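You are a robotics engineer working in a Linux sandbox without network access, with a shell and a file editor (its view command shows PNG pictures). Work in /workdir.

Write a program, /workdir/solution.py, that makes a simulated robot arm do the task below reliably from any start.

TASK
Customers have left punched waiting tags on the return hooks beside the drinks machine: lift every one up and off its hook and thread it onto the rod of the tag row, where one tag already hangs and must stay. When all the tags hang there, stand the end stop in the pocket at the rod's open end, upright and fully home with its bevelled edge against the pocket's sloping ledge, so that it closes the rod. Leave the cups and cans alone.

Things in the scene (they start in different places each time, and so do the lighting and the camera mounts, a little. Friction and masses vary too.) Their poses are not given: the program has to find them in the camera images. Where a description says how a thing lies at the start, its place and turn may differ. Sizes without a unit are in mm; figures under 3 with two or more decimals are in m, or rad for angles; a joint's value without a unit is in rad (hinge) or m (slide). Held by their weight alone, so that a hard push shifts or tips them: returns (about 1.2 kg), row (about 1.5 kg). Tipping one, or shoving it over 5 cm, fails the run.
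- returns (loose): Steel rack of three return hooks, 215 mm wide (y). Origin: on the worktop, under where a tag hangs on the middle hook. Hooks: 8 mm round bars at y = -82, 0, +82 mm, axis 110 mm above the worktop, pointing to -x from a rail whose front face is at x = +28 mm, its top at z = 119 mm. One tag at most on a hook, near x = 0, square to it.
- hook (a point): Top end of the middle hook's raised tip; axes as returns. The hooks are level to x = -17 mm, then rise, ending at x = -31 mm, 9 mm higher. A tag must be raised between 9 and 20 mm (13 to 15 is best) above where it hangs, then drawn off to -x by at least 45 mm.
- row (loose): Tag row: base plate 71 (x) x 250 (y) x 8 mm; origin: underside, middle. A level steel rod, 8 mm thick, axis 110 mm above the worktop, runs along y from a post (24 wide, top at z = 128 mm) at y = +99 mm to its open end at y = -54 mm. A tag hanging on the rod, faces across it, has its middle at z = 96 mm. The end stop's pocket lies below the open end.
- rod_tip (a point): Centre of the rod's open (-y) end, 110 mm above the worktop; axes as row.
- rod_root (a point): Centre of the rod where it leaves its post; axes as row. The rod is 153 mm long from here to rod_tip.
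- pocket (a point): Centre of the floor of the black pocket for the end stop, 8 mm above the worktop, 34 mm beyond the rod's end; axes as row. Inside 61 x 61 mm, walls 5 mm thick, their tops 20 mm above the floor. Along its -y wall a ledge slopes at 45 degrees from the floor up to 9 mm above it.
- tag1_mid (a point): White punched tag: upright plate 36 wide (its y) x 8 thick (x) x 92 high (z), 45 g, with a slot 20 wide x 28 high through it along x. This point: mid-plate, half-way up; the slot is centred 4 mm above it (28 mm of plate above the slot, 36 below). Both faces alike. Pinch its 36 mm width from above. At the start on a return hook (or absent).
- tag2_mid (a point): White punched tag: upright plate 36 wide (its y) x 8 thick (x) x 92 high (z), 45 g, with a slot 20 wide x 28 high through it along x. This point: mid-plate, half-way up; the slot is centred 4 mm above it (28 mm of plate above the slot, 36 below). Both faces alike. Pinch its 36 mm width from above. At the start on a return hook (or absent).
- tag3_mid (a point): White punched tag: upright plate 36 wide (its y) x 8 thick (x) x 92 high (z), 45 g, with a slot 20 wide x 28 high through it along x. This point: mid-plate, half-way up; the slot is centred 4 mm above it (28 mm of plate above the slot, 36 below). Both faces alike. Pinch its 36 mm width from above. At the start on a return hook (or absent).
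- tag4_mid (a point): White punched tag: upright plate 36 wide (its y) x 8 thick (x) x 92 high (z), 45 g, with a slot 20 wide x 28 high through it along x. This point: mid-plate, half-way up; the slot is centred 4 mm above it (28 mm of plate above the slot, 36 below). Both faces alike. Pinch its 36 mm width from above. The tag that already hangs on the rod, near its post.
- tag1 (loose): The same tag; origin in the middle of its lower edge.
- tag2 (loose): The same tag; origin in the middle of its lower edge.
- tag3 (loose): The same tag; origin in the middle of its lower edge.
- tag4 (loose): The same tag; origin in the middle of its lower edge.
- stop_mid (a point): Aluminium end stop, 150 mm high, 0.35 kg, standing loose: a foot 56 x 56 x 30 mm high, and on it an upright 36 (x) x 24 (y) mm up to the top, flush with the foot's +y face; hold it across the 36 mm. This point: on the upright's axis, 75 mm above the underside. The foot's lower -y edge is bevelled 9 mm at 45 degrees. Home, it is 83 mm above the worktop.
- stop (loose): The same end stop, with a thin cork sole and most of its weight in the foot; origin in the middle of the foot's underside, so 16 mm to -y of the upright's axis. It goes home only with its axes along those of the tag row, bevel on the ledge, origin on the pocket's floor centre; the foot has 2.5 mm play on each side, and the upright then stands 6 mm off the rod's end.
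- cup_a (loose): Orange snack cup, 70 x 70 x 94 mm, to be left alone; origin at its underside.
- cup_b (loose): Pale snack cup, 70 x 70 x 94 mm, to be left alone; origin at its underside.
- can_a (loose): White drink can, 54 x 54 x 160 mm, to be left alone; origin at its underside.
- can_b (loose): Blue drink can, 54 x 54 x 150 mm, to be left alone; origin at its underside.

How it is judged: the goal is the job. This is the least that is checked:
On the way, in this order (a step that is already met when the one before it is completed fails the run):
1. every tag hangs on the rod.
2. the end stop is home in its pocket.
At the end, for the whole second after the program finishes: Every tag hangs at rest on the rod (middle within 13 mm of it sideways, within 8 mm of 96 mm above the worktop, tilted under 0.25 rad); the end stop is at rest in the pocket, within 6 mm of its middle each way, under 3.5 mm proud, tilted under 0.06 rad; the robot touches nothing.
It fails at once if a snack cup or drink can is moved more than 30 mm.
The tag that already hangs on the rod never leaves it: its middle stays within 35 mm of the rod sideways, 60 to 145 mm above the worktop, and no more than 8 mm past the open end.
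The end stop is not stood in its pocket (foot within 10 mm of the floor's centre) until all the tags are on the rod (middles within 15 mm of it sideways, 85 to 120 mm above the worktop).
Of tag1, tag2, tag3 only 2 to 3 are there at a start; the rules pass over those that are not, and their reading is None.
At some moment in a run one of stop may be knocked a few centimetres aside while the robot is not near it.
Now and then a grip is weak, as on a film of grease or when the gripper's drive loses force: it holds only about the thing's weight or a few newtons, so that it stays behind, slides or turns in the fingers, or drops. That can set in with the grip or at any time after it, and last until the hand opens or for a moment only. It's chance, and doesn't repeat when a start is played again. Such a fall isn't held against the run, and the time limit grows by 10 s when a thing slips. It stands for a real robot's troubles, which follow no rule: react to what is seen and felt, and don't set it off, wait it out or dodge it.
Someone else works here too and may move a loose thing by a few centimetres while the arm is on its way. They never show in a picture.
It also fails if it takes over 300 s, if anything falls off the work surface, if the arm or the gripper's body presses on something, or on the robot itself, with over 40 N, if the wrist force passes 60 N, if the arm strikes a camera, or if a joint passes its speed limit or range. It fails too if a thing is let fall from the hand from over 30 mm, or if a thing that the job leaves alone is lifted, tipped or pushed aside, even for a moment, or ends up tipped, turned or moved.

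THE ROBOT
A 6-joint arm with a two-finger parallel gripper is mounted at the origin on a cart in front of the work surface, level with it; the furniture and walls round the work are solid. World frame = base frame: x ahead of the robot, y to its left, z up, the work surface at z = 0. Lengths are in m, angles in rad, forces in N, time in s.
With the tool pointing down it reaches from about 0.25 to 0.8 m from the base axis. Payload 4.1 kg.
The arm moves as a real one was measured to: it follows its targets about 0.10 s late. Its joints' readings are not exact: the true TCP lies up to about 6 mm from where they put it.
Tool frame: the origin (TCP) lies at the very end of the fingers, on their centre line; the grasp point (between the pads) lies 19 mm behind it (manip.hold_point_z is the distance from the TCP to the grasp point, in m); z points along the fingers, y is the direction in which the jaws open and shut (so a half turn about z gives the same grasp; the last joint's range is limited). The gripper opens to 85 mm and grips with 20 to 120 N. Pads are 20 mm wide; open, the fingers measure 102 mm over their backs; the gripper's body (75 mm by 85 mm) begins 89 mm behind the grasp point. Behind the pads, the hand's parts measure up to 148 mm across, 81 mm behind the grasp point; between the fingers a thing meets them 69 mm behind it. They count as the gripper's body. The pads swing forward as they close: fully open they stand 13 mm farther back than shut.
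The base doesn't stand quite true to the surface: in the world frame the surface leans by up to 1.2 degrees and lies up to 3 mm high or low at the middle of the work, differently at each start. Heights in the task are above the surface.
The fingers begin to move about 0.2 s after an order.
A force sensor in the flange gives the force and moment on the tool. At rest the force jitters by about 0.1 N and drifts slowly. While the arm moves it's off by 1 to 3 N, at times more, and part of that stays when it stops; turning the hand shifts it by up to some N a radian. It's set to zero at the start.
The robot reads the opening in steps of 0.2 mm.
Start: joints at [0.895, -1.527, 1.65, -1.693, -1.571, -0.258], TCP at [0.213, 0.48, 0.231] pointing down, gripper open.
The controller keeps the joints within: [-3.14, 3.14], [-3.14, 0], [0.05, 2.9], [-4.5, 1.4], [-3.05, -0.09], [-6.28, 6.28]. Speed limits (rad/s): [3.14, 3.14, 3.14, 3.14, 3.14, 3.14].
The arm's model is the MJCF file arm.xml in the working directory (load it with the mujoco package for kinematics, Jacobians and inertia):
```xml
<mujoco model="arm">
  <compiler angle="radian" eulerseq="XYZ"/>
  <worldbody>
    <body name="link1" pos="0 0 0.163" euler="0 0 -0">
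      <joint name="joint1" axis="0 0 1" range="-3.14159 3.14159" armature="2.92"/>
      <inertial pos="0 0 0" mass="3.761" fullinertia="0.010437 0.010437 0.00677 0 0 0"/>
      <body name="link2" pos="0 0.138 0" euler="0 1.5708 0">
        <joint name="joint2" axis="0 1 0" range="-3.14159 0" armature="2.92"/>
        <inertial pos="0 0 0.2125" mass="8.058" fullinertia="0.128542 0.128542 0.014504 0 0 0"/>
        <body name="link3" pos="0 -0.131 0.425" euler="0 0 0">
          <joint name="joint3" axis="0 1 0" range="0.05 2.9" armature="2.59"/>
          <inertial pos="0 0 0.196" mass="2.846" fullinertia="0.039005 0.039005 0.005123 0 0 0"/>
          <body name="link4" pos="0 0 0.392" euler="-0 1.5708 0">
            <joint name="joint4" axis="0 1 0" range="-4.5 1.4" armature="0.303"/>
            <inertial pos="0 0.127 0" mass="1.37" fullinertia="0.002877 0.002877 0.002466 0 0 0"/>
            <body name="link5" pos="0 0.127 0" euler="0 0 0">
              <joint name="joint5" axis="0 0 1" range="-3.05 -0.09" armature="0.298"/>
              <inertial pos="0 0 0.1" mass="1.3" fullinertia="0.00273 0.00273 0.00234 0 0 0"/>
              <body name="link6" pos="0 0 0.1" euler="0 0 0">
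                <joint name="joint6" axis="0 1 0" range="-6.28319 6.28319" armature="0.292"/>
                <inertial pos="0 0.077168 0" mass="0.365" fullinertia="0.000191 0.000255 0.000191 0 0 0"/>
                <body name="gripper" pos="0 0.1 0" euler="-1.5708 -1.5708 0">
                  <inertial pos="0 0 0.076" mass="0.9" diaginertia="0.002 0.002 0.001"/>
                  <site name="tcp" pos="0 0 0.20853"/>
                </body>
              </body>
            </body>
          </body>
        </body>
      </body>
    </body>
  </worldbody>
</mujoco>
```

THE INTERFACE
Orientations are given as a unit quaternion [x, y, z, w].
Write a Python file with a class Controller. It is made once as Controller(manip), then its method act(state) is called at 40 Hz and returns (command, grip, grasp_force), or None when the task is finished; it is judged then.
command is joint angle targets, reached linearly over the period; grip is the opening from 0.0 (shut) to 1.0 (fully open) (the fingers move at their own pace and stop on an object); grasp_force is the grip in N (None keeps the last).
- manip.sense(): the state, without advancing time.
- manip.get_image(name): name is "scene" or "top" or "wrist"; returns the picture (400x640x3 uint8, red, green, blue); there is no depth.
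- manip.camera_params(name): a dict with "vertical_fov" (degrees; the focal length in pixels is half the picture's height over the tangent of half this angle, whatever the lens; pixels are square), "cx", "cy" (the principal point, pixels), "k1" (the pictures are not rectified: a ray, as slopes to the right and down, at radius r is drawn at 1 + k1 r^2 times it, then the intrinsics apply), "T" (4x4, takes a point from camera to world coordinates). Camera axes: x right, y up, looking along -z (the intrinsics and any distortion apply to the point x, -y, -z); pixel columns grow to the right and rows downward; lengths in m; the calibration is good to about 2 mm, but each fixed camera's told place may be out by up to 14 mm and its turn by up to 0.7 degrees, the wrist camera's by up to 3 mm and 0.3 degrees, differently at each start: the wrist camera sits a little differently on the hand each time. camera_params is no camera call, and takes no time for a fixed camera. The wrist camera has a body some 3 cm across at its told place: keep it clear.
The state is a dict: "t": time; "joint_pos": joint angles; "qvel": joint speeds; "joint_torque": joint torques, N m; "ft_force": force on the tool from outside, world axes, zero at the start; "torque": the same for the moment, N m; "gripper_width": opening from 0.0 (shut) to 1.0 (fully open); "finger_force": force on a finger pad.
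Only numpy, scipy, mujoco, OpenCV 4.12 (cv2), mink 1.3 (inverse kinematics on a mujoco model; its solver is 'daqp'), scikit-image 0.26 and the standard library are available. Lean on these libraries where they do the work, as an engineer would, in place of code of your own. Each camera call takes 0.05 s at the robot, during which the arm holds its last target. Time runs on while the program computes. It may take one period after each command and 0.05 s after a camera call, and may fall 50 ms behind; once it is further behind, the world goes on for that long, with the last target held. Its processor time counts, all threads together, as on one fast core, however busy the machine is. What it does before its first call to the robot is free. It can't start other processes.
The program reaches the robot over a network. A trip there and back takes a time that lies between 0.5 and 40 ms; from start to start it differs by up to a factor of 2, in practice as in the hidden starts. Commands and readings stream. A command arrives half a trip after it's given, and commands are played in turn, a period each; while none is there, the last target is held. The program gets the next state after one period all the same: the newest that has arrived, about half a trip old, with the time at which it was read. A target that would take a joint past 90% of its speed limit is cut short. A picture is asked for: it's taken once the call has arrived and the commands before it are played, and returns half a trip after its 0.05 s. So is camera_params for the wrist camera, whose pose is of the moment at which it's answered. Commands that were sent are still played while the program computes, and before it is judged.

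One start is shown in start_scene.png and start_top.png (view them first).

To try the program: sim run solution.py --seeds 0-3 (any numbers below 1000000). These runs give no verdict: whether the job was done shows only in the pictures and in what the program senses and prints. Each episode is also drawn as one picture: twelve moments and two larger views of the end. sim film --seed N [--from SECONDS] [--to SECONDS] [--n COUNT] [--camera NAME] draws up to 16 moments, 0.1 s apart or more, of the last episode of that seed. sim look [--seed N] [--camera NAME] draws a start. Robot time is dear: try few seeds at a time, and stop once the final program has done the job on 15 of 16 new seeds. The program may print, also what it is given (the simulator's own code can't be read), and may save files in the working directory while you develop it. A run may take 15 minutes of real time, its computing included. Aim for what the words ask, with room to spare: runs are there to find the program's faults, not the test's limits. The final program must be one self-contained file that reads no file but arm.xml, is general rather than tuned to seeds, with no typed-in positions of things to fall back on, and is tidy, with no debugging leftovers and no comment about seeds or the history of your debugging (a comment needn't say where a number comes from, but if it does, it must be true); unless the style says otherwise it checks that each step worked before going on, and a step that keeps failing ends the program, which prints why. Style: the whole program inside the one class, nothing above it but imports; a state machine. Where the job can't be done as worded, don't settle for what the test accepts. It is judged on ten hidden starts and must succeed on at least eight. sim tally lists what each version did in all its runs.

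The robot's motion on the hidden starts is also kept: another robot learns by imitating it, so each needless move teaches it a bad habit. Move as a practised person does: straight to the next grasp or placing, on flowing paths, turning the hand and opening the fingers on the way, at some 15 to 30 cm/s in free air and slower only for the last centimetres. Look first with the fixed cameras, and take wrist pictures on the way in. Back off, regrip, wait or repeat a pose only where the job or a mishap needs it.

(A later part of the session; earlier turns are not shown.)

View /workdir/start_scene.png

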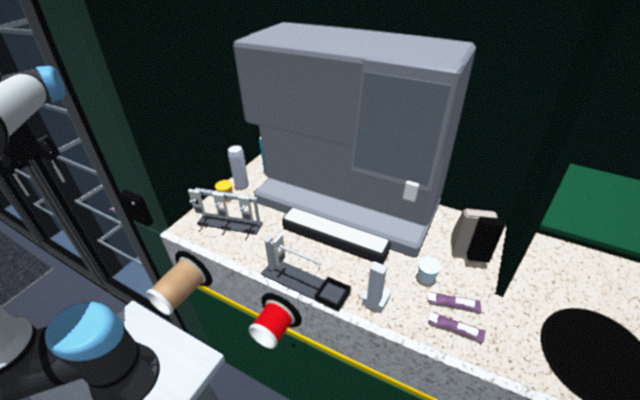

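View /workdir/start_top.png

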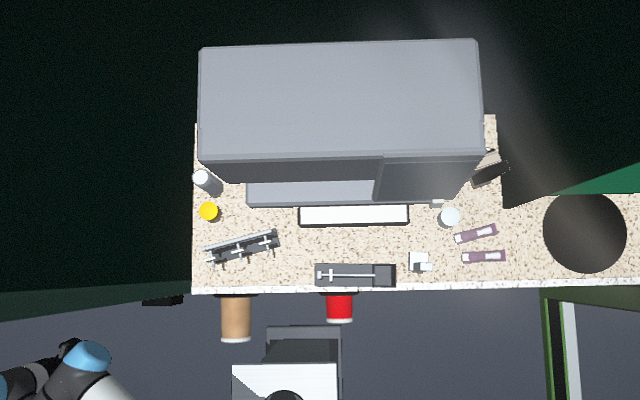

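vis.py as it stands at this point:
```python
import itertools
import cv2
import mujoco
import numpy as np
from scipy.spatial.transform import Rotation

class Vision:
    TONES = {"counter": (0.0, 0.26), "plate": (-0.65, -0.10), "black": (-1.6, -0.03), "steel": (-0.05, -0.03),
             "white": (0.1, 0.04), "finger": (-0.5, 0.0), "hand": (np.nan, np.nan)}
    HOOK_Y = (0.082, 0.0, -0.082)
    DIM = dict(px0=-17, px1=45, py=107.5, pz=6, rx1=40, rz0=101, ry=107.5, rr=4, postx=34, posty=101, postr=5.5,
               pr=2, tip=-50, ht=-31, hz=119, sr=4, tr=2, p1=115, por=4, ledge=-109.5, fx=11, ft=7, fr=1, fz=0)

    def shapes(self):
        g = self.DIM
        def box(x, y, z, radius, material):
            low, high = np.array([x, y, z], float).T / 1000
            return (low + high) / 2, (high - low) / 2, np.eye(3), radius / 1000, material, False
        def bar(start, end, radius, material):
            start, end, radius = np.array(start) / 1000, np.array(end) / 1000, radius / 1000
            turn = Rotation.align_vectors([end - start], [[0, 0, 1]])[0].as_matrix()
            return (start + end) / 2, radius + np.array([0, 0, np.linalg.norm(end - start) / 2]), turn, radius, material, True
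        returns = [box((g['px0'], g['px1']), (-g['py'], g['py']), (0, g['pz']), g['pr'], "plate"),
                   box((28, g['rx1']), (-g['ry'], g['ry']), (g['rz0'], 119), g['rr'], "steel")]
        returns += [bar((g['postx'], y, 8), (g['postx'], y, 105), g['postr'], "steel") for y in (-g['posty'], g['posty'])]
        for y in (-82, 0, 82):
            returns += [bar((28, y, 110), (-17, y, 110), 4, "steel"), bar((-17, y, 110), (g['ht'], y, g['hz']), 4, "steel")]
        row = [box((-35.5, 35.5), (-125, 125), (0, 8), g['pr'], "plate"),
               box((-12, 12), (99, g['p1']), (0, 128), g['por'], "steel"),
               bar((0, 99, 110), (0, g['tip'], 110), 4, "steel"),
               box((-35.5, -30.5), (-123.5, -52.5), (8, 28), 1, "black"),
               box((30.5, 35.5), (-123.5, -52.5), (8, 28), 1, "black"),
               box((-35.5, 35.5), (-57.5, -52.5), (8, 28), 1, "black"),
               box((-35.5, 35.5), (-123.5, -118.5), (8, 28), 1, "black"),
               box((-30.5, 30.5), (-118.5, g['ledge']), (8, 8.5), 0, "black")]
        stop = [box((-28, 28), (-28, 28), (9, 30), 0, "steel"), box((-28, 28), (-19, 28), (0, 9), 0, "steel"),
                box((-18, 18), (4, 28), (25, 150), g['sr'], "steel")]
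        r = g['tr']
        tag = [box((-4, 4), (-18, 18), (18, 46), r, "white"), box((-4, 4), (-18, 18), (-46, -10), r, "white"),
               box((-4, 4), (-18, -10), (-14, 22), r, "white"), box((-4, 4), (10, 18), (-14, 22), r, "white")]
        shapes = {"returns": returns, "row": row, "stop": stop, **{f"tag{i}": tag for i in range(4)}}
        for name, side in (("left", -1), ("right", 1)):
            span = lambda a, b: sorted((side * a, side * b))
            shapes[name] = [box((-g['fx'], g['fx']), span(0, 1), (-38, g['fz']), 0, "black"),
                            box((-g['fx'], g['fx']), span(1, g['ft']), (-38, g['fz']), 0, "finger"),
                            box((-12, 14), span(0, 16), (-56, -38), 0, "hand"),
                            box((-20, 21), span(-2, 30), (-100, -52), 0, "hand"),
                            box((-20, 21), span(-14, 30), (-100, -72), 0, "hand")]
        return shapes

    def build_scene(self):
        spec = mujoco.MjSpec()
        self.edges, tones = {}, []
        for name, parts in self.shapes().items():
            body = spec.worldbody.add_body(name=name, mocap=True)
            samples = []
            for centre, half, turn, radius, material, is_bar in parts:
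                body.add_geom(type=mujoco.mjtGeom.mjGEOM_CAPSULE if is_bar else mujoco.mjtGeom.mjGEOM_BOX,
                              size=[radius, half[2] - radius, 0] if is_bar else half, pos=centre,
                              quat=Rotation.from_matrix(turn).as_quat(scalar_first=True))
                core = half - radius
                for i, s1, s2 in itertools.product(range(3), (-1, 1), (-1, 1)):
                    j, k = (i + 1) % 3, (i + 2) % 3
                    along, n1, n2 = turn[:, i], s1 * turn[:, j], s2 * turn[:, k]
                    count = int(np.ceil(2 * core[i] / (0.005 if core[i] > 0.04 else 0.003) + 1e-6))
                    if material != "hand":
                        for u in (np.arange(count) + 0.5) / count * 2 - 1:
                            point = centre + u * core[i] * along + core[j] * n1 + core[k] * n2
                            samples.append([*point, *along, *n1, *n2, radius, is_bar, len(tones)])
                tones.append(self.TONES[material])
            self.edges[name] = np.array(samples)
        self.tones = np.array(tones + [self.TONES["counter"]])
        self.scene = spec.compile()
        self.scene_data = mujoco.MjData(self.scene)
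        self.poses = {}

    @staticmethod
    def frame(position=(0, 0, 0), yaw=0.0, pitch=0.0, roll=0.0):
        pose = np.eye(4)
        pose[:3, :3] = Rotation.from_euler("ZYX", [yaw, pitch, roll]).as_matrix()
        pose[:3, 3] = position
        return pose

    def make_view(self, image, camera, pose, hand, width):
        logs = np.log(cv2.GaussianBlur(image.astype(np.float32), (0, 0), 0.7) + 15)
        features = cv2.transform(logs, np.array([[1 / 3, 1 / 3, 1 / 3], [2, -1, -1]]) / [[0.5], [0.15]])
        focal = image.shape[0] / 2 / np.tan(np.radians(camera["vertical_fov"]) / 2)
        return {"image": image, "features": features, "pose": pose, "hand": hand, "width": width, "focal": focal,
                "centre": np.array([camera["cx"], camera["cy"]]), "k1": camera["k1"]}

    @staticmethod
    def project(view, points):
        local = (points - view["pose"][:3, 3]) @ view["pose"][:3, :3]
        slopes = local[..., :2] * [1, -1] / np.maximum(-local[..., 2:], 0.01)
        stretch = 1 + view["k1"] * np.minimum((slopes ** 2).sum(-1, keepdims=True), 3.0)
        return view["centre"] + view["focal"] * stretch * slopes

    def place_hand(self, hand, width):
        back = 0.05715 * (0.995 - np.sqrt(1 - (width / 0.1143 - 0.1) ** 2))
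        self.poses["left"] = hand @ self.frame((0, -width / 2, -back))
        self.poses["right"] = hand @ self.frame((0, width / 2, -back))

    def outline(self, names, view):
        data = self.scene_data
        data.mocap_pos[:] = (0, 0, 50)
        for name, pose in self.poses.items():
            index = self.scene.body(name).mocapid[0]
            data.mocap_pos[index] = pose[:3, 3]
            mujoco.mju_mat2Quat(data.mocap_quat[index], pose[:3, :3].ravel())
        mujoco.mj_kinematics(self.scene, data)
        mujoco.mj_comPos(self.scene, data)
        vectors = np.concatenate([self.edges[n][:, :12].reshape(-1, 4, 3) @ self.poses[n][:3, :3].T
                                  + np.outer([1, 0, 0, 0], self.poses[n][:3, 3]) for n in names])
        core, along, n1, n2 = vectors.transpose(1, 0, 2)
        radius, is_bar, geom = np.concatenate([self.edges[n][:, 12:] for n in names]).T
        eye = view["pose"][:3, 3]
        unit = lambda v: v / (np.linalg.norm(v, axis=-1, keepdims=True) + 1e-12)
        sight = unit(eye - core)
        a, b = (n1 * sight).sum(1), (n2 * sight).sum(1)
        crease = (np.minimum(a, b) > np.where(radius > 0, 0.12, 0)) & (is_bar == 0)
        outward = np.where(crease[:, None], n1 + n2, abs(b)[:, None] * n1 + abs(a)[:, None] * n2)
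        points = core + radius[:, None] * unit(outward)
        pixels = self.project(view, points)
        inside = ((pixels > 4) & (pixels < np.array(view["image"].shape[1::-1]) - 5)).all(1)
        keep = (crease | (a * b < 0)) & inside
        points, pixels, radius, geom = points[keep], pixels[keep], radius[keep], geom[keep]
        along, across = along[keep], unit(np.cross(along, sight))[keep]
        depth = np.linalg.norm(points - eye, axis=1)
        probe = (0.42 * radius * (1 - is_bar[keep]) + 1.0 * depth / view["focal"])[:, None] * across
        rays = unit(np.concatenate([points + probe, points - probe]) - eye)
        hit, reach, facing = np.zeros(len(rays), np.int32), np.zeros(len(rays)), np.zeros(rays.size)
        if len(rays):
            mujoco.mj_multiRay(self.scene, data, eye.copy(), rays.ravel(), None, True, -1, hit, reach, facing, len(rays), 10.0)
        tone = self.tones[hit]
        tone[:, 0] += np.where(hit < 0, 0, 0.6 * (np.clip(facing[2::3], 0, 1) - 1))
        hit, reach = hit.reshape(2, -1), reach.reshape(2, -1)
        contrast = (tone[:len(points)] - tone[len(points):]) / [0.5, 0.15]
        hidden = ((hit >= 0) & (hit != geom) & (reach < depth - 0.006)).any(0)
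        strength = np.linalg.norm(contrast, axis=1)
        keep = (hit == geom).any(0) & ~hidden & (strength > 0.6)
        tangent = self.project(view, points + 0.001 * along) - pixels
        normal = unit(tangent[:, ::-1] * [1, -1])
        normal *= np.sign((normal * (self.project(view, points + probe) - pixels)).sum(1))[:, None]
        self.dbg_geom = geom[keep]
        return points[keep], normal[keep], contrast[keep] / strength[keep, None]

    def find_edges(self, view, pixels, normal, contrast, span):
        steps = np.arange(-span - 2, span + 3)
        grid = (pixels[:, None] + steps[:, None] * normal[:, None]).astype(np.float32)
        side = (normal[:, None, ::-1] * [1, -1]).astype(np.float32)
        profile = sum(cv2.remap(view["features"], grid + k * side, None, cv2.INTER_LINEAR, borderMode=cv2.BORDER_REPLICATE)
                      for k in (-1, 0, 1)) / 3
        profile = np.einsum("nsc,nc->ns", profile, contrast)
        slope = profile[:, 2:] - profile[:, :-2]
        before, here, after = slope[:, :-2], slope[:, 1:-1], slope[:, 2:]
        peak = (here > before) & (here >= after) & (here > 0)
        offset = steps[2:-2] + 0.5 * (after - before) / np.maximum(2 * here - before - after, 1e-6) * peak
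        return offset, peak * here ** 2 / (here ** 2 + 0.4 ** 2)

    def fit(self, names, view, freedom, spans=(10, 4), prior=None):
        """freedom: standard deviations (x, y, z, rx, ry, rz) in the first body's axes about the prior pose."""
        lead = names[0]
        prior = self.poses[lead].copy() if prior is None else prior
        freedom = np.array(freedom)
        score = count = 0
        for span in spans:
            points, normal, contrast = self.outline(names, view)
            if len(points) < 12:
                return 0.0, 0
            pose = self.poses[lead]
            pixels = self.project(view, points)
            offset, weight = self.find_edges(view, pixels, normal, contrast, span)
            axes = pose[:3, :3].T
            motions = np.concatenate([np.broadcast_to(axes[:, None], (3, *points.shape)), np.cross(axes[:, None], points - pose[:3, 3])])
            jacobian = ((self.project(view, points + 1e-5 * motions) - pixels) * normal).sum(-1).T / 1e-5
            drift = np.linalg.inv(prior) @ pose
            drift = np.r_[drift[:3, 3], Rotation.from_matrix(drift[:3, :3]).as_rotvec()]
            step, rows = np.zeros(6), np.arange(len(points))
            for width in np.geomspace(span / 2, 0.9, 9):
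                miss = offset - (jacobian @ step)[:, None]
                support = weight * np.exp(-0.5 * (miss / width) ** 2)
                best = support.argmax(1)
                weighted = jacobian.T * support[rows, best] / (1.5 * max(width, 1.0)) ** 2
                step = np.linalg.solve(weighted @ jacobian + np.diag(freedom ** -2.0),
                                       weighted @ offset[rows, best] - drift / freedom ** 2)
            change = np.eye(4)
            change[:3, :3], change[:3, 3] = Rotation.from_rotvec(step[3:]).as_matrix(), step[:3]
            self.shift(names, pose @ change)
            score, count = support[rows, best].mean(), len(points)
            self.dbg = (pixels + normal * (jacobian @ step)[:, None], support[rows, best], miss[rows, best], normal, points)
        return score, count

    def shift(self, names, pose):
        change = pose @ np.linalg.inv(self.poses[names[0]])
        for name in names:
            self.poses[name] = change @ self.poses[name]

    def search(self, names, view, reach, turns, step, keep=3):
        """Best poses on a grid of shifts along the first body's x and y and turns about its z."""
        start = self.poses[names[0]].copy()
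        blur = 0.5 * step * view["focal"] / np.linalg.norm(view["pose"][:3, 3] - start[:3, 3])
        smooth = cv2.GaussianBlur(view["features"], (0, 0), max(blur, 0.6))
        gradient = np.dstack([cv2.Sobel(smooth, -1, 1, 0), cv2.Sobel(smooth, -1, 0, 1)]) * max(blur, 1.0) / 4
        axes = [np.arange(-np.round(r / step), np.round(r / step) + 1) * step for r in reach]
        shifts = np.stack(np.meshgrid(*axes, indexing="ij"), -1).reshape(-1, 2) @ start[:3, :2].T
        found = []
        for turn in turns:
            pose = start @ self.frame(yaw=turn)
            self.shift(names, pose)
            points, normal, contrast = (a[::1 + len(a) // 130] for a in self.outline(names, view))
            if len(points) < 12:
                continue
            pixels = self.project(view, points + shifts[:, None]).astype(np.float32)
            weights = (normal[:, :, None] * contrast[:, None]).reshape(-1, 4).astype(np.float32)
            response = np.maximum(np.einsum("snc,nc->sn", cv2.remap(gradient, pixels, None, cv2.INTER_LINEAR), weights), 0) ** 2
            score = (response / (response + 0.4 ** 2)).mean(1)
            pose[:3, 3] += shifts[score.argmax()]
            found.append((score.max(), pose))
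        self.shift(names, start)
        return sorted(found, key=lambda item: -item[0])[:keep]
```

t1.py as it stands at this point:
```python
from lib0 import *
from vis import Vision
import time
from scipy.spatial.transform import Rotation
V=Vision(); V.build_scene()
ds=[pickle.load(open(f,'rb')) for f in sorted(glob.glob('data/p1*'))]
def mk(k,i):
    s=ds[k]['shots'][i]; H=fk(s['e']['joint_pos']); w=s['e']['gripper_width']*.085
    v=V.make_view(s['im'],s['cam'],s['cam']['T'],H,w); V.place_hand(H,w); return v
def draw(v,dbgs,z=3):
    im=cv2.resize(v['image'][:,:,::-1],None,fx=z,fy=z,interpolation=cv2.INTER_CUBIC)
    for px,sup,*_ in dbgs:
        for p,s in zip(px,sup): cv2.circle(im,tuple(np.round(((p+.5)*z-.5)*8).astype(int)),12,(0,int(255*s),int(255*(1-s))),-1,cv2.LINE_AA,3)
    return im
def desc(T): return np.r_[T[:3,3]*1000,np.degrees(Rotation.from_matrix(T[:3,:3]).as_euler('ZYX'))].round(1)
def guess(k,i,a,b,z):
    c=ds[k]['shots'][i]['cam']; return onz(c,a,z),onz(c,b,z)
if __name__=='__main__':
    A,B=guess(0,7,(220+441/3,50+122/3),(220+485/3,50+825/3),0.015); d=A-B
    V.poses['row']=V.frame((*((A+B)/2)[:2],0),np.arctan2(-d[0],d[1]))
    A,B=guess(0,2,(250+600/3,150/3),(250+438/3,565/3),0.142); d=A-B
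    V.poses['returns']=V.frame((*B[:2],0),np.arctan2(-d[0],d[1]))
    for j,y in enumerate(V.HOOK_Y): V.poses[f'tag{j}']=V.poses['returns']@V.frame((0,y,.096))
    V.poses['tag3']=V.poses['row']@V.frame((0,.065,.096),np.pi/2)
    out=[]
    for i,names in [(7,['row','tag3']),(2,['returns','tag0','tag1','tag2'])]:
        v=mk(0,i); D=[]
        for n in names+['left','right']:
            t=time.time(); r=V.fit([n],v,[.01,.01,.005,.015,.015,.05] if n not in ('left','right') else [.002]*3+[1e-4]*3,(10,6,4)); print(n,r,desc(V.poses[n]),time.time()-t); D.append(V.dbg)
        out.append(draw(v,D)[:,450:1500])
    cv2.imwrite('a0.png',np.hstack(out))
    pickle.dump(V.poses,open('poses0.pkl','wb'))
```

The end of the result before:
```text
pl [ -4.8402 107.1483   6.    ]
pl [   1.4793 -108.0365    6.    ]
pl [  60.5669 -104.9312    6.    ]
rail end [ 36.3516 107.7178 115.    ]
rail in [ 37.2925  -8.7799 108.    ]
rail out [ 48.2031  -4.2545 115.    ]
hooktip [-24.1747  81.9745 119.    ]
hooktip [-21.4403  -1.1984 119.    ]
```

```bash
cd /workdir; cat > t2.py <<'E'
from t1 import *
V.DIM.update(px0=-8,px1=50,p1=113,rx1=40); V.build_scene()
init={0:{'row':(.471,-.2475,4.9),'returns':(.459,.0075,-11.5),'stop':(.53,-.45,93)},
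      1:{'row':(.425,.095,0),'returns':(.42,-.24,-22),'stop':(.41,-.45,0)}}
use={0:{'row':[4,5,6,7,8,10,11],'returns':[1,2,3,4],'stop':[5,9,10,11]},1:{'row':[1,2,3],'returns':[4,5,6,7,8,10],'stop':[9,10,11]}}
def tags(n):
    if n=='returns':
        for j,y in enumerate(V.HOOK_Y): V.poses[f'tag{j}']=V.poses['returns']@V.frame((0,y,.096))
        return ['tag0','tag1','tag2']
    if n=='row':
        V.poses['tag3']=V.poses['row']@V.frame((0,.07,.096),np.pi/2); return ['tag3']
    return []
F=[.01,.01,.005,.015,.015,.05]
cases=[]
for k in (0,1):
  for n in use[k]:
    for i in use[k][n]:
        V.poses={}
        for m,(x,y,a) in init[k].items(): V.poses[m]=V.frame((x,y,0),np.radians(a)); tags(m)
        v=mk(k,i); t=time.time()
        c=V.search([n]+(tags(n) if n=='returns' else []),v,(.03,.03),np.arange(-.12,.13,.04),.003); t=time.time()-t
        V.poses[n]=c[0][1]; tg=tags(n); r=V.fit([n],v,F,(8,4,4)); tags(n)
        print(k,i,n,round(c[0][0],2),np.round(r,2),desc(V.poses[n]),round(t,3))
        for m in tg:
            c=V.search([m],v,(.015,.006),[0],.002)
            if c:
                V.poses[m]=c[0][1]; r=V.fit([m],v,[.004,.004,.003,.05,.05,.1],(4,4)); print('     ',m,np.round(r,2),desc(np.linalg.inv(V.poses[n])@V.poses[m]))
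        cases.append((n,v,dict(V.poses),tg))
def total(kind):
    V.build_scene(); S=0
    for n,v,P,tg in cases:
        V.poses=dict(P)
        if kind=='tag':
            for m in tg: r=V.fit([m],v,F,(3,3)); S+=r[0]*r[1]**.5
        elif n==kind: r=V.fit([n],v,F,(4,3)); S+=r[0]*r[1]**.5
    return S
for rep in range(2):
  for kind,keys in [('returns','px0 px1 py pz rx1 rz0 ry rr postx posty postr ht hz'),('row','p1 por tip ledge pr'),('stop','sr'),('tag','tr')]:
    for key in keys.split():
        b=V.DIM[key]; res=[]
        for dlt in ([-4,-3,-2,-1,0,1,2,3,4] if rep==0 else [-1,-.5,0,.5,1]):
            V.DIM[key]=b+dlt
            if key in('rr','por','pr','sr','tr') and not 0<=b+dlt<={'rr':5.4,'por':6,'pr':2.9,'sr':9,'tr':3.9}[key]: continue
            res.append((total(kind),b+dlt))
        V.DIM[key]=max(res)[1]; print(key,V.DIM[key],np.round([r[0] for r in res],1))
print(V.DIM)
V.build_scene(); out=[]
for n,v,P,tg in cases:
    V.poses=dict(P); D=[]
    for m in [n]+tg: r=V.fit([m],v,F,(4,3)); D.append(V.dbg)
    print(n,r if not tg else '',desc(V.poses[n]))
    out.append(draw(v,D))
cv2.imwrite('a0.png',np.vstack([np.hstack([out[3][:,500:1500],out[8][:,600:1600]]),np.hstack([out[14][:,:1000],out[18][:,200:1200]])]))
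E
time python3 t2.py
```

View /workdir/a0.png

```text
0 4 row 0.53 [  0.54 502.  ] [ 472.4 -265.7    3.     4.7    0.2   -0.4] 0.051
      tag3 [ 0.59 73.  ] [-0.6 74.7 96.6 90.1 -0.2  0.2]
0 5 row 0.56 [  0.56 409.  ] [ 472.6 -245.1    3.5    4.6    0.1   -1. ] 0.047
      tag3 [  0.53 101.  ] [-1.  73.8 96.6 90.9 -1.3  0.1]
0 6 row 0.61 [  0.55 430.  ] [ 468.6 -251.6    3.    -1.1    0.3   -0.2] 0.043
      tag3 [ 0.54 93.  ] [-1.4 75.1 96.7 90.5 -0.5  0.2]
0 7 row 0.63 [  0.58 468.  ] [ 471.4 -247.6    2.2    5.1    0.4   -0.1] 0.046
      tag3 [ 0.58 93.  ] [-0.9 75.4 97.5 90.4 -0.6 -0. ]
0 8 row 0.61 [  0.65 394.  ] [ 472.  -247.6   -0.9    5.     0.7   -0.9] 0.043
      tag3 [ 0.29 13.  ] [-0.9 75.6 96.2 89.4 -0.6 -0.4]
0 10 row 0.71 [  0.66 282.  ] [ 473.4 -241.7   -1.3    5.     0.7    0.5] 0.041
      tag3 [ 0.41 20.  ] [-4.9 71.3 96.1 90.6  0.5 -0.6]
0 11 row 0.76 [  0.72 256.  ] [ 471.2 -240.9    0.8    4.9    0.1    0.2] 0.042
0 1 returns 0.35 [  0.57 312.  ] [464.4   5.5   6.9 -11.2  -0.3   0.2] 0.058
      tag0 [  0.53 101.  ] [ 4.3 83.4 97.7 -0.6  0.5  0.2]
      tag1 [  0.43 108.  ] [-5.3  1.5 97.  -1.2  0.7 -0. ]
      tag2 [ 0.39 76.  ] [  0.4 -80.5  96.4  -1.1   0.2  -0.8]
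0 2 returns 0.43 [  0.5 354. ] [464.1   6.7   7.7 -11.2  -0.6   0.1] 0.059
      tag0 [ 0.58 98.  ] [ 5.4 81.6 95.6 -0.7  0.9 -0.2]
      tag1 [ 0.57 98.  ] [-5.   0.6 97.3  0.3  1.1  0.1]
      tag2 [ 0.36 77.  ] [  1.1 -80.7  96.7   0.5   0.5   0.4]
0 3 returns 0.43 [  0.49 243.  ] [466.3   7.8   7.  -11.2  -0.9   0.1] 0.06
      tag0 [  0.6 108. ] [ 4.9 82.1 96.  -0.3  0.8 -0.4]
      tag1 [ 0.48 64.  ] [-5.4  0.4 96.9  0.1  0.7 -0.2]
      tag2 [ 0.55 83.  ] [  0.3 -81.6  97.    0.8   0.4   0.1]
0 4 returns 0.37 [  0.6 184. ] [464.3  -9.5   4.5 -11.3  -0.1  -0.1] 0.052
      tag0 [ 0.52 55.  ] [ 5.4 82.6 95.2 -0.6 -0.6  0.1]
      tag1 [ 0.42 85.  ] [-5.5 -1.9 97.2  1.4  0.3  0.2]
      tag2 [ 0.45 81.  ] [  0.2 -83.8  97.    2.    0.4   0.1]
0 5 stop 0.49 [  0.59 154.  ] [ 543.5 -470.3    0.7   96.8   -0.     0.1] 0.035
0 9 stop 0.53 [  0.65 156.  ] [ 541.  -469.2    0.4   96.9   -0.2    0.4] 0.037
0 10 stop 0.62 [  0.65 170.  ] [ 542.7 -466.5    1.    96.9   -0.2   -0.3] 0.036
0 11 stop 0.52 [  0.65 184.  ] [ 541.1 -465.8    0.1   96.6    0.2    0.1] 0.038
1 1 row 0.53 [  0.54 476.  ] [430.3  70.8   1.2  -2.3   1.   -1.1] 0.049
      tag3 [ 0.66 42.  ] [ 0.6 71.5 95.6 90.3  1.6 -0.5]
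1 2 row 0.62 [  0.59 332.  ] [429.9  71.9   0.2  -2.3   1.1  -1.2] 0.041
1 3 row 0.63 [  0.58 400.  ] [433.   71.3   4.5  -2.4   0.7  -0.8] 0.047
      tag3 [ 0.55 68.  ] [-0.3 72.7 96.  90.3 -0.3 -0.1]
1 4 returns 0.36 [  0.5 294. ] [ 425.8 -273.5    6.3  -22.     0.4   -0.8] 0.061
      tag0 [  0.57 115.  ] [-4.4 82.5 95.6 -0.8  0.7  0. ]
      tag1 [  0.58 113.  ] [ 3.9  0.3 95.7  0.5  1.1  0.1]
      tag2 [ 0.55 90.  ] [ -0.6 -81.7  96.1   0.9   0.3   0.1]
1 5 returns 0.36 [  0.48 317.  ] [ 425.1 -253.2    7.8  -22.2    0.4   -1. ] 0.062
      tag0 [  0.56 102.  ] [-4.4 81.4 96.5  0.2  0.4  0.9]
      tag1 [  0.58 113.  ] [ 4.3  0.1 95.2 -0.2  0.5  0.4]
      tag2 [ 0.59 99.  ] [  0.1 -81.6  95.2   0.9   0.6   0.4]
1 6 returns 0.33 [  0.51 293.  ] [ 419.1 -252.2    7.3  -28.     0.6   -0.8] 0.058
      tag0 [  0.35 104.  ] [-4.6 82.8 96.4  0.4  0.6 -0. ]
      tag1 [ 0.49 99.  ] [ 3.5  1.  96.3 -0.1  0.8  0.3]
      tag2 [ 0.69 13.  ] [ -0.1 -81.4  95.9   0.1   0.5  -0.1]
1 7 returns 0.35 [  0.55 368.  ] [ 422.7 -252.1    7.5  -22.     0.6   -0.8] 0.058
      tag0 [ 0.38 91.  ] [-4.2 82.2 95.4  0.2  0.6  0. ]
      tag1 [ 0.54 98.  ] [ 3.6  1.  96.5 -0.2  0.7 -0. ]
      tag2 [ 0.64 81.  ] [ -0.  -81.6  95.9   1.7   0.2  -0.7]
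1 8 returns 0.34 [  0.61 210.  ] [ 422.7 -251.     7.4  -22.     0.8   -0.7] 0.055
      tag0 [ 0.24 24.  ] [-15.2  77.9  96.2   0.3  -1.7   0.7]
      tag1 [ 0.53 66.  ] [ 4.  -0.1 96.1 -0.3  0.7  0.1]
      tag2 [ 0.46 73.  ] [  0.  -82.   95.9   0.4   0.   -0.5]
1 10 returns 0.32 [  0.56 258.  ] [ 425.6 -251.     5.4  -22.2    0.9   -0.8] 0.051
      tag1 [ 0.36 66.  ] [ 4.1 -0.4 96.2 -3.   0.6  0.8]
      tag2 [ 0.51 74.  ] [ -0.4 -82.8  96.5  -0.6   0.3   0.2]
1 9 stop 0.42 [  0.62 158.  ] [ 409.6 -481.7    3.8    0.8    1.2   -0.5] 0.032
1 10 stop 0.45 [  0.69 171.  ] [ 413.4 -481.1    3.9   -0.5    0.9   -0.6] 0.041
1 11 stop 0.43 [  0.56 182.  ] [ 413.3 -478.1    5.4    0.1    1.    -0.3] 0.042
px0 -9 [81.7 86.9 93.2 95.3 91.4 84.1 80.4 78.8 73.1]
px1 50 [85.5 85.4 87.3 92.4 95.3 93.8 89.5 85.1 83.9]
py 107.5 [87.5 88.7 90.  93.  95.3 93.8 92.  90.  88.9]
pz 4 [98.9 99.3 99.6 97.8 95.3 93.8 90.3 87.9 85.5]
rx1 40 [85.4 89.4 96.9 98.9 99.6 96.9 88.3 84.9 85.7]
rz0 104 [ 97.4  97.4  97.5  98.   99.6 102.  103.7 104.4 103.7]
ry 104.5 [104.9 105.4 105.4 105.1 104.4 103.8 103.4 103.  103.4]
rr 3 [ 91.8  97.1 102.9 106.7 105.4 101.1]
postx 34 [101.3 102.2 103.4 105.  106.7 105.8 104.1 102.1 101.5]
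posty 100 [102.5 103.7 106.6 108.4 106.7 103.4 101.9 100.6 100.1]
postr 5.5 [ 99.6 100.2 101.3 104.3 108.4 105.  101.1  98.9  97.9]
ht -27 [106.2 106.7 106.8 107.8 108.4 108.9 109.8 111.  112.3]
hz 122 [109.8 110.1 110.4 111.4 112.3 113.  113.5 113.8 113.1]
p1 112 [118.  117.8 118.6 119.  118.5 117.7 117.1 116.7 116.6]
por 4 [117.4 117.9 118.2 118.6 119.  118.7 118.8]
tip -52 [118.8 119.1 119.2 119.2 119.  118.6 118.8 118.8 119. ]
ledge -110.5 [108.1 109.5 116.  120.5 119.2 114.7 109.8 107.9 106.8]
pr 0 [121.8 118.9 120.5]
sr 4 [51.9 53.4 55.2 56.6 57.3 56.9 55.4 53.  50.9]
tr 0 [187.9 180.9 167.4 149.6]
px0 -8.5 [108.8 111.6 114.3 115.  114.7]
px1 50 [111.4 114.  115.  114.4 112.3]
py 107.0 [114.  115.1 115.  114.4 112. ]
pz 3 [119.5 117.9 115.1 113.9 111.6]
rx1 39.5 [116.7 120.2 119.5 116.7 112. ]
rz0 104 [118.7 119.7 120.2 120.1 119.9]
ry 104.5 [119.2 119.7 120.2 120.2 118.8]
rr 3 [119.3 119.3 120.2 118.4 115.3]
postx 34 [117.8 118.8 120.2 119.4 118.2]
posty 100 [118.6 119.9 120.2 119.2 116.4]
postr 5.5 [116.2 119.  120.2 117.5 114.9]
ht -26.5 [120.  120.2 120.2 120.3 120.1]
hz 121 [120.8 120.5 120.3 118.6 118.1]
p1 113 [121.2 121.6 121.8 122.1 122.3]
por 5 [122.3 122.1 122.3 122.4 122.6]
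tip -52 [122.  122.2 122.6 122.4 122.5]
ledge -110.5 [118.8 121.  122.6 122.3 121.1]
pr 0 [122.6 118.8 119.5]
sr 4.5 [56.6 56.9 57.3 57.4 56.9]
tr 0 [187.5 179.9 180.3]
{'px0': -8.5, 'px1': 50, 'py': 107.0, 'pz': 3, 'rx1': 39.5, 'rz0': 104, 'ry': 104.5, 'rr': 3, 'postx': 34, 'posty': 100, 'postr': 5.5, 'pr': 0, 'tip': -52, 'ht': -26.5, 'hz': 121, 'sr': 4.5, 'tr': 0, 'p1': 113, 'por': 5, 'ledge': -110.5, 'fx': 11, 'ft': 7, 'fr': 1, 'fz': 0}
row  [ 472.9 -265.6    2.4    4.6   -0.    -0.3]
row  [ 473.3 -245.     2.5    4.6   -0.1   -0.8]
row  [ 468.6 -251.7    2.3   -1.     0.4   -0.2]
row  [ 471.5 -247.7    1.6    5.1    0.4   -0.1]
row  [ 472.  -247.8   -2.7    5.1    0.9   -0.8]
row  [ 474.6 -239.5   -5.8    4.9    1.2    0.8]
row  [ 471.1 -240.9    0.9    5.     0.     0.3]
returns  [465.2   5.9   7.9 -11.3  -1.   -0.1]
returns  [464.8   6.8   7.6 -11.2  -1.    0.1]
returns  [466.2   8.    8.6 -11.2  -1.7   0. ]
returns  [464.8 -10.4   6.5 -11.1  -1.    0.4]
stop (np.float64(0.5924915979117933), 154) [ 543.2 -470.     1.3   96.8   -0.     0.1]
stop (np.float64(0.6543490249780453), 155) [ 540.9 -469.2    0.5   96.7   -0.2    0.5]
stop (np.float64(0.6517863796035701), 170) [ 542.6 -466.5    1.2   96.8   -0.2   -0.4]
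stop (np.float64(0.6599511428557877), 183) [ 540.9 -465.8    0.7   96.5    0.2    0.2]
row  [430.2  71.    0.7  -2.2   1.1  -1. ]
row  [429.8  72.   -1.7  -2.3   1.2  -1.1]
row  [433.8  71.6   2.9  -2.5   0.5  -1.2]
returns  [ 425.9 -273.7    6.9  -22.1   -0.1   -1. ]
returns  [ 426.1 -253.3    7.1  -22.1    0.1   -0.9]
returns  [ 419.6 -252.     9.4  -28.2    0.    -1.2]
returns  [ 423.1 -252.3    8.3  -22.2    0.2   -1.2]
returns  [ 422.9 -251.6    7.5  -22.1    0.7   -1. ]
returns  [ 425.7 -251.9    6.9  -22.     0.7   -0.5]
stop (np.float64(0.621909347924162), 157) [ 409.3 -481.4    5.3    0.1    1.3   -0.6]
stop (np.float64(0.6941227726860698), 171) [ 413.2 -481.1    4.3   -0.4    1.    -0.6]
stop (np.float64(0.5601060089231059), 182) [ 413.2 -478.3    6.7    0.1    1.1   -0.3]

real	0m27.258s
user	0m27.219s
sys	0m0.474s
```

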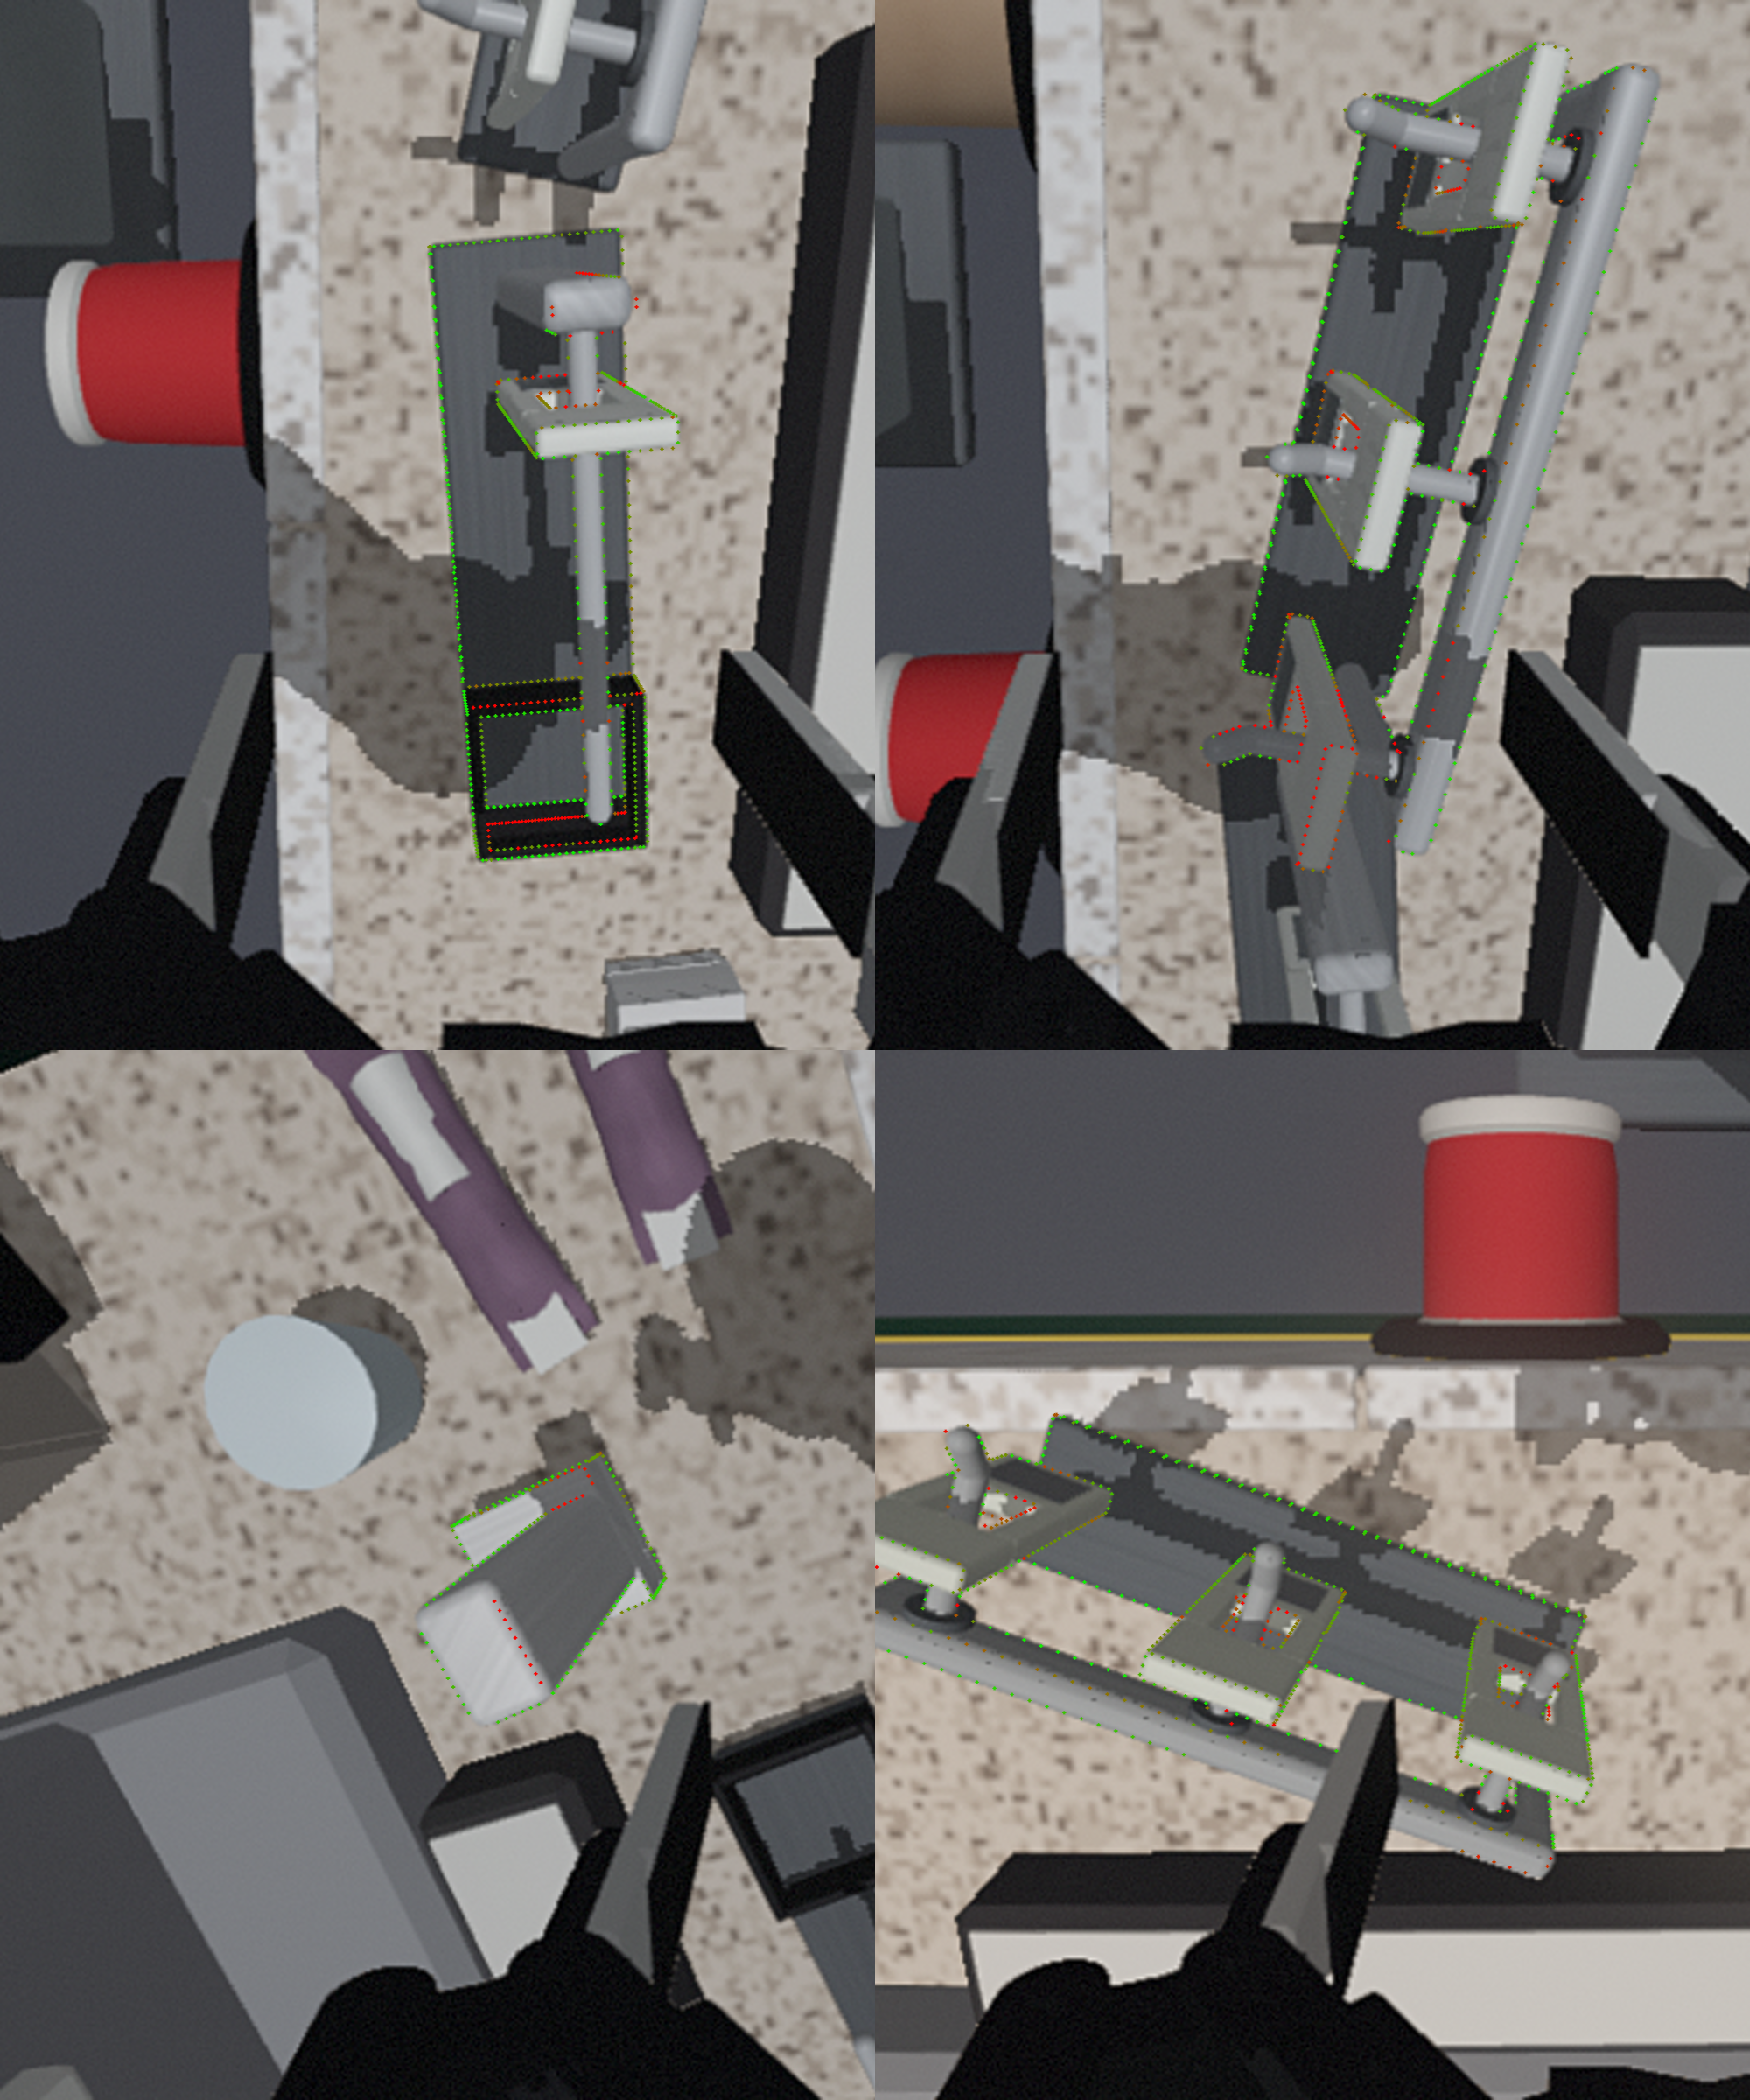

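```bash
cd /workdir; python3 - <<'E'
s=open('vis.py').read()
a=s.index('    def find_edges'); b=s.index('    def fit(')
s=s[:a]+'''    def find_edges(self, view, pixels, normal, contrast, span):
        steps = np.arange(-span - 2, span + 3)
        grid = (pixels[:, None] + steps[:, None] * normal[:, None]).astype(np.float32)
        side = (normal[:, None, ::-1] * [1, -1]).astype(np.float32)
        features, colour = (sum(cv2.remap(view[layer], grid + k * side, None, cv2.INTER_LINEAR, borderMode=cv2.BORDER_REPLICATE)
                      for k in (-1, 0, 1)) / 3 for layer in ("features", "image"))
        profile = np.einsum("nsc,nc->ns", features, contrast)
        slope = profile[:, 2:] - profile[:, :-2]
        before, here, after = slope[:, :-2], slope[:, 1:-1], slope[:, 2:]
        peak = (here > before) & (here >= after) & (here > 0)
        jump = colour[:, 4:] - colour[:, :-4]
        bulge = colour[:, 1:-3] + colour[:, 2:-2] + colour[:, 3:-1] - 1.5 * (colour[:, 4:] + colour[:, :-4])
        fraction = -(bulge * jump).sum(-1) / ((jump ** 2).sum(-1) + 20)
        return steps[2:-2] + np.clip(fraction, -1, 1), peak * here ** 2 / (here ** 2 + 0.4 ** 2)

'''+s[b:]
s=s.replace('return {"image": image,','return {"image": image.astype(np.float32),')
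open('vis.py','w').write(s)
E
sed -i "s/v\['image'\]\[:,:,::-1\]/v['image'].astype(np.uint8)[:,:,::-1]/" t1.py
sed -i "s/V.DIM.update(px0=-8,px1=50,p1=113,rx1=40)/V.DIM.update(px0=-9,px1=51,p1=113,rx1=40,rz0=103,ry=106,rr=3.5,posty=100,ht=-28,hz=119,pr=1,tr=1,tip=-51)/" t2.py; python3 t2.py | grep -v tag[0-3]
```

```text
0 4 row 0.55 [  0.6 516. ] [ 472.1 -265.3    4.1    4.9   -0.    -0.2] 0.055
0 5 row 0.56 [  0.57 432.  ] [ 472.3 -245.1    3.8    4.9    0.1   -0.5] 0.046
0 6 row 0.6 [  0.63 414.  ] [ 468.  -250.9    4.6   -1.     0.5   -0.1] 0.05
0 7 row 0.62 [  0.65 472.  ] [ 471.  -246.8    3.9    5.1    0.4   -0. ] 0.046
0 8 row 0.63 [  0.68 399.  ] [ 471.2 -246.8    2.3    5.1    0.6   -0.4] 0.047
0 10 row 0.72 [  0.68 302.  ] [ 472.8 -242.7    0.5    5.     0.4    0.1] 0.042
0 11 row 0.76 [  0.74 273.  ] [ 470.5 -242.2    2.6    5.1    0.4   -0.1] 0.043
0 1 returns 0.37 [  0.66 316.  ] [464.5   6.1   7.3 -11.2  -0.4   0.1] 0.059
0 2 returns 0.43 [  0.63 344.  ] [464.3   6.8   6.6 -11.1  -0.5   0.2] 0.059
0 3 returns 0.42 [  0.51 241.  ] [466.4   7.9   7.  -11.2  -0.9   0.1] 0.057
0 4 returns 0.36 [  0.65 193.  ] [464.4 -10.    4.8 -11.1  -0.2   0.2] 0.058
0 5 stop 0.49 [  0.58 154.  ] [ 542.2 -469.1    1.9   96.5   -0.3    0.4] 0.038
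0 9 stop 0.53 [  0.58 155.  ] [ 540.6 -468.9   -0.1   96.7   -0.4    0.5] 0.039
0 10 stop 0.62 [  0.61 171.  ] [ 542.1 -467.3    1.1   96.2    0.3   -0. ] 0.032
0 11 stop 0.52 [  0.65 186.  ] [ 540.5 -465.5    0.    97.5   -0.1    0. ] 0.041
1 1 row 0.54 [  0.56 478.  ] [430.1  72.1   4.3  -2.2   1.   -0.5] 0.052
1 2 row 0.62 [  0.56 342.  ] [429.7  72.5   3.2  -2.1   0.9  -0.5] 0.041
1 3 row 0.62 [  0.57 400.  ] [432.9  71.5   4.6  -2.4   1.   -1. ] 0.046
1 4 returns 0.37 [  0.52 291.  ] [ 425.9 -273.6    5.8  -21.9    0.3   -0.7] 0.053
1 5 returns 0.36 [  0.55 319.  ] [ 426.1 -253.1    5.9  -22.1    0.4   -0.8] 0.059
1 6 returns 0.34 [  0.62 299.  ] [ 419.2 -251.5    8.   -28.     0.7   -0.8] 0.062
1 7 returns 0.35 [  0.66 363.  ] [ 422.6 -251.9    7.3  -22.1    0.7   -1. ] 0.06
1 8 returns 0.34 [  0.56 213.  ] [ 422.8 -251.7    6.5  -22.1    0.8   -0.9] 0.058
1 10 returns 0.33 [  0.58 262.  ] [ 425.6 -251.5    5.7  -22.     1.    -0.8] 0.055
1 9 stop 0.42 [  0.57 157.  ] [ 409.2 -481.     5.8    0.4    1.4   -0.7] 0.032
1 10 stop 0.45 [  0.61 172.  ] [ 413.1 -480.8    4.6   -0.2    0.9   -0.4] 0.041
1 11 stop 0.43 [  0.47 182.  ] [ 412.7 -477.6    4.8   -0.     1.3   -0. ] 0.041
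px0 -9 [ 79.4  85.   91.   97.8 102.9 100.8  94.3  88.6  84.5]
px1 51 [ 92.5  92.8  96.2 101.1 102.9  99.3  94.8  91.7  90.7]
py 107.5 [ 94.2  95.3  97.5 100.5 102.9 100.7  97.5  95.   93.7]
pz 4 [107.5 108.1 108.4 105.4 102.9  98.4  94.8  90.9  87.8]
rx1 40 [ 94.9  95.4  96.8 100.6 108.4 108.3  99.3  95.6  95.6]
rz0 103 [102.6 104.4 106.5 108.2 108.4 107.4 105.1 103.  100.8]
ry 106 [105.9 105.9 106.4 107.7 108.4 106.6 105.6 104.7 104.2]
rr 2.5 [ 99.2 105.4 109.5 108.4 103.1]
postx 34 [103.2 104.1 106.8 109.2 109.5 107.5 105.  103.8 103.2]
posty 100 [102.8 103.6 104.9 107.4 109.5 108.6 106.1 104.1 103. ]
postr 5.5 [101.3 101.5 102.4 104.6 109.5 108.5 103.2 100.8 100.1]
ht -26 [105.9 106.5 107.2 108.2 109.5 110.7 111.2 110.6 109.4]
hz 119 [108.4 108.9 109.9 110.8 111.2 111.  110.1 109.3 108.5]
p1 112 [123.6 123.7 123.9 124.6 124.6 124.1 123.3 123.  122.7]
por 3 [123.7 124.  124.1 124.6 124.6 124.3 123.9]
tip -51 [123.4 123.6 124.  124.4 124.6 124.3 124.2 124.3 124.1]
ledge -109.5 [110.9 111.8 116.8 122.7 124.6 121.4 115.4 111.3 110.2]
pr 0 [126.6 124.6 125.1]
sr 3 [49.4 50.8 52.3 53.2 53.  50.9 48.9 47.6 45.5]
tr 0 [181.5 175.7 162.9 146.2]
px0 -9 [108.4 111.3 113.2 111.9 109. ]
px1 51 [110.  111.9 113.2 112.8 110.8]
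py 108.0 [108.1 110.1 113.2 113.3 111.8]
pz 3 [117.4 115.3 113.3 111.8 110. ]
rx1 40 [111.6 115.9 117.4 114.9 109.9]
rz0 104 [115.5 116.7 117.4 118.  118.1]
ry 105 [119.1 118.9 118.1 117.  116.3]
rr 2.0 [118.4 119.7 119.1 116.9 114.3]
postx 33.5 [119.2 119.9 119.7 119.1 117.8]
posty 100 [117.8 119.1 119.9 119.7 118.8]
postr 6.0 [115.2 117.7 119.9 120.1 116.8]
ht -26 [119.8 120.  120.1 120.  119.7]
hz 119 [119.5 119.9 120.1 119.1 119.1]
p1 112.5 [126.2 126.6 126.7 126.7 126.6]
por 4 [126.4 126.6 126.7 126.8 126.9]
tip -50.5 [126.7 126.8 126.9 127.  126.6]
ledge -110.0 [125.7 127.2 127.  125.9 123. ]
pr 0 [127.2 124.1 124.4]
sr 3 [52.3 52.9 53.2 53.2 53. ]
tr 0 [181.5 175.2 175.7]
{'px0': -9, 'px1': 51, 'py': 108.0, 'pz': 3, 'rx1': 40, 'rz0': 104, 'ry': 105, 'rr': 2.0, 'postx': 33.5, 'posty': 100, 'postr': 6.0, 'pr': 0, 'tip': -50.5, 'ht': -26, 'hz': 119, 'sr': 3, 'tr': 0, 'p1': 112.5, 'por': 4, 'ledge': -110.0, 'fx': 11, 'ft': 7, 'fr': 1, 'fz': 0}
row  [ 472.1 -265.2    3.9    4.9   -0.    -0.2]
row  [ 472.5 -245.1    3.2    4.8    0.2   -0.6]
row  [ 467.8 -250.8    4.6   -0.9    0.6    0.1]
row  [ 470.9 -246.7    4.2    5.2    0.5    0.3]
row  [ 471.  -246.6    2.4    5.2    0.7   -0.1]
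row  [ 473.2 -242.    -1.     5.     0.6    0.1]
row  [ 470.3 -242.5    2.8    5.2    0.4   -0.2]
returns  [465.    5.7   7.4 -11.2  -0.9  -0.2]
returns  [464.7   6.6   6.8 -11.2  -0.8   0.1]
returns  [466.2   8.    7.9 -11.1  -1.4   0.1]
returns  [464.9  -9.9   5.6 -11.2  -0.6   0.5]
stop (np.float64(0.5715368823986188), 154) [ 542.3 -469.3    1.4   96.8   -0.4    0.5]
stop (np.float64(0.5625412944726094), 160) [ 540.8 -469.    -0.8   96.8   -0.6    0.5]
stop (np.float64(0.6120308621286763), 174) [ 541.9 -467.2    1.5   96.1    0.3   -0. ]
stop (np.float64(0.6210239894616681), 190) [ 541.1 -465.3   -1.5   97.5   -0.1    0.1]
row  [430.   72.1   3.8  -2.2   1.1  -0.7]
row  [429.7  72.6   2.6  -2.1   1.   -0.3]
row  [433.1  71.6   4.1  -2.3   0.9  -1. ]
returns  [ 425.8 -273.6    6.3  -22.     0.2   -0.9]
returns  [ 426.1 -253.2    6.3  -22.1    0.3   -0.9]
returns  [ 419.4 -252.1    8.2  -28.1    0.4   -1.2]
returns  [ 423.  -252.6    7.   -22.1    0.4   -1.2]
returns  [ 422.8 -251.8    6.3  -22.     0.8   -1. ]
returns  [ 425.8 -251.6    6.3  -22.1    0.8   -0.6]
stop (np.float64(0.5876130353929586), 160) [ 408.8 -480.8    6.6   -0.4    1.4   -0.8]
stop (np.float64(0.6283076569572331), 178) [ 413.  -480.8    4.5   -0.2    1.1   -0.5]
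stop (np.float64(0.47931016100848234), 187) [ 412.8 -477.6    4.7    0.     1.3   -0. ]
```

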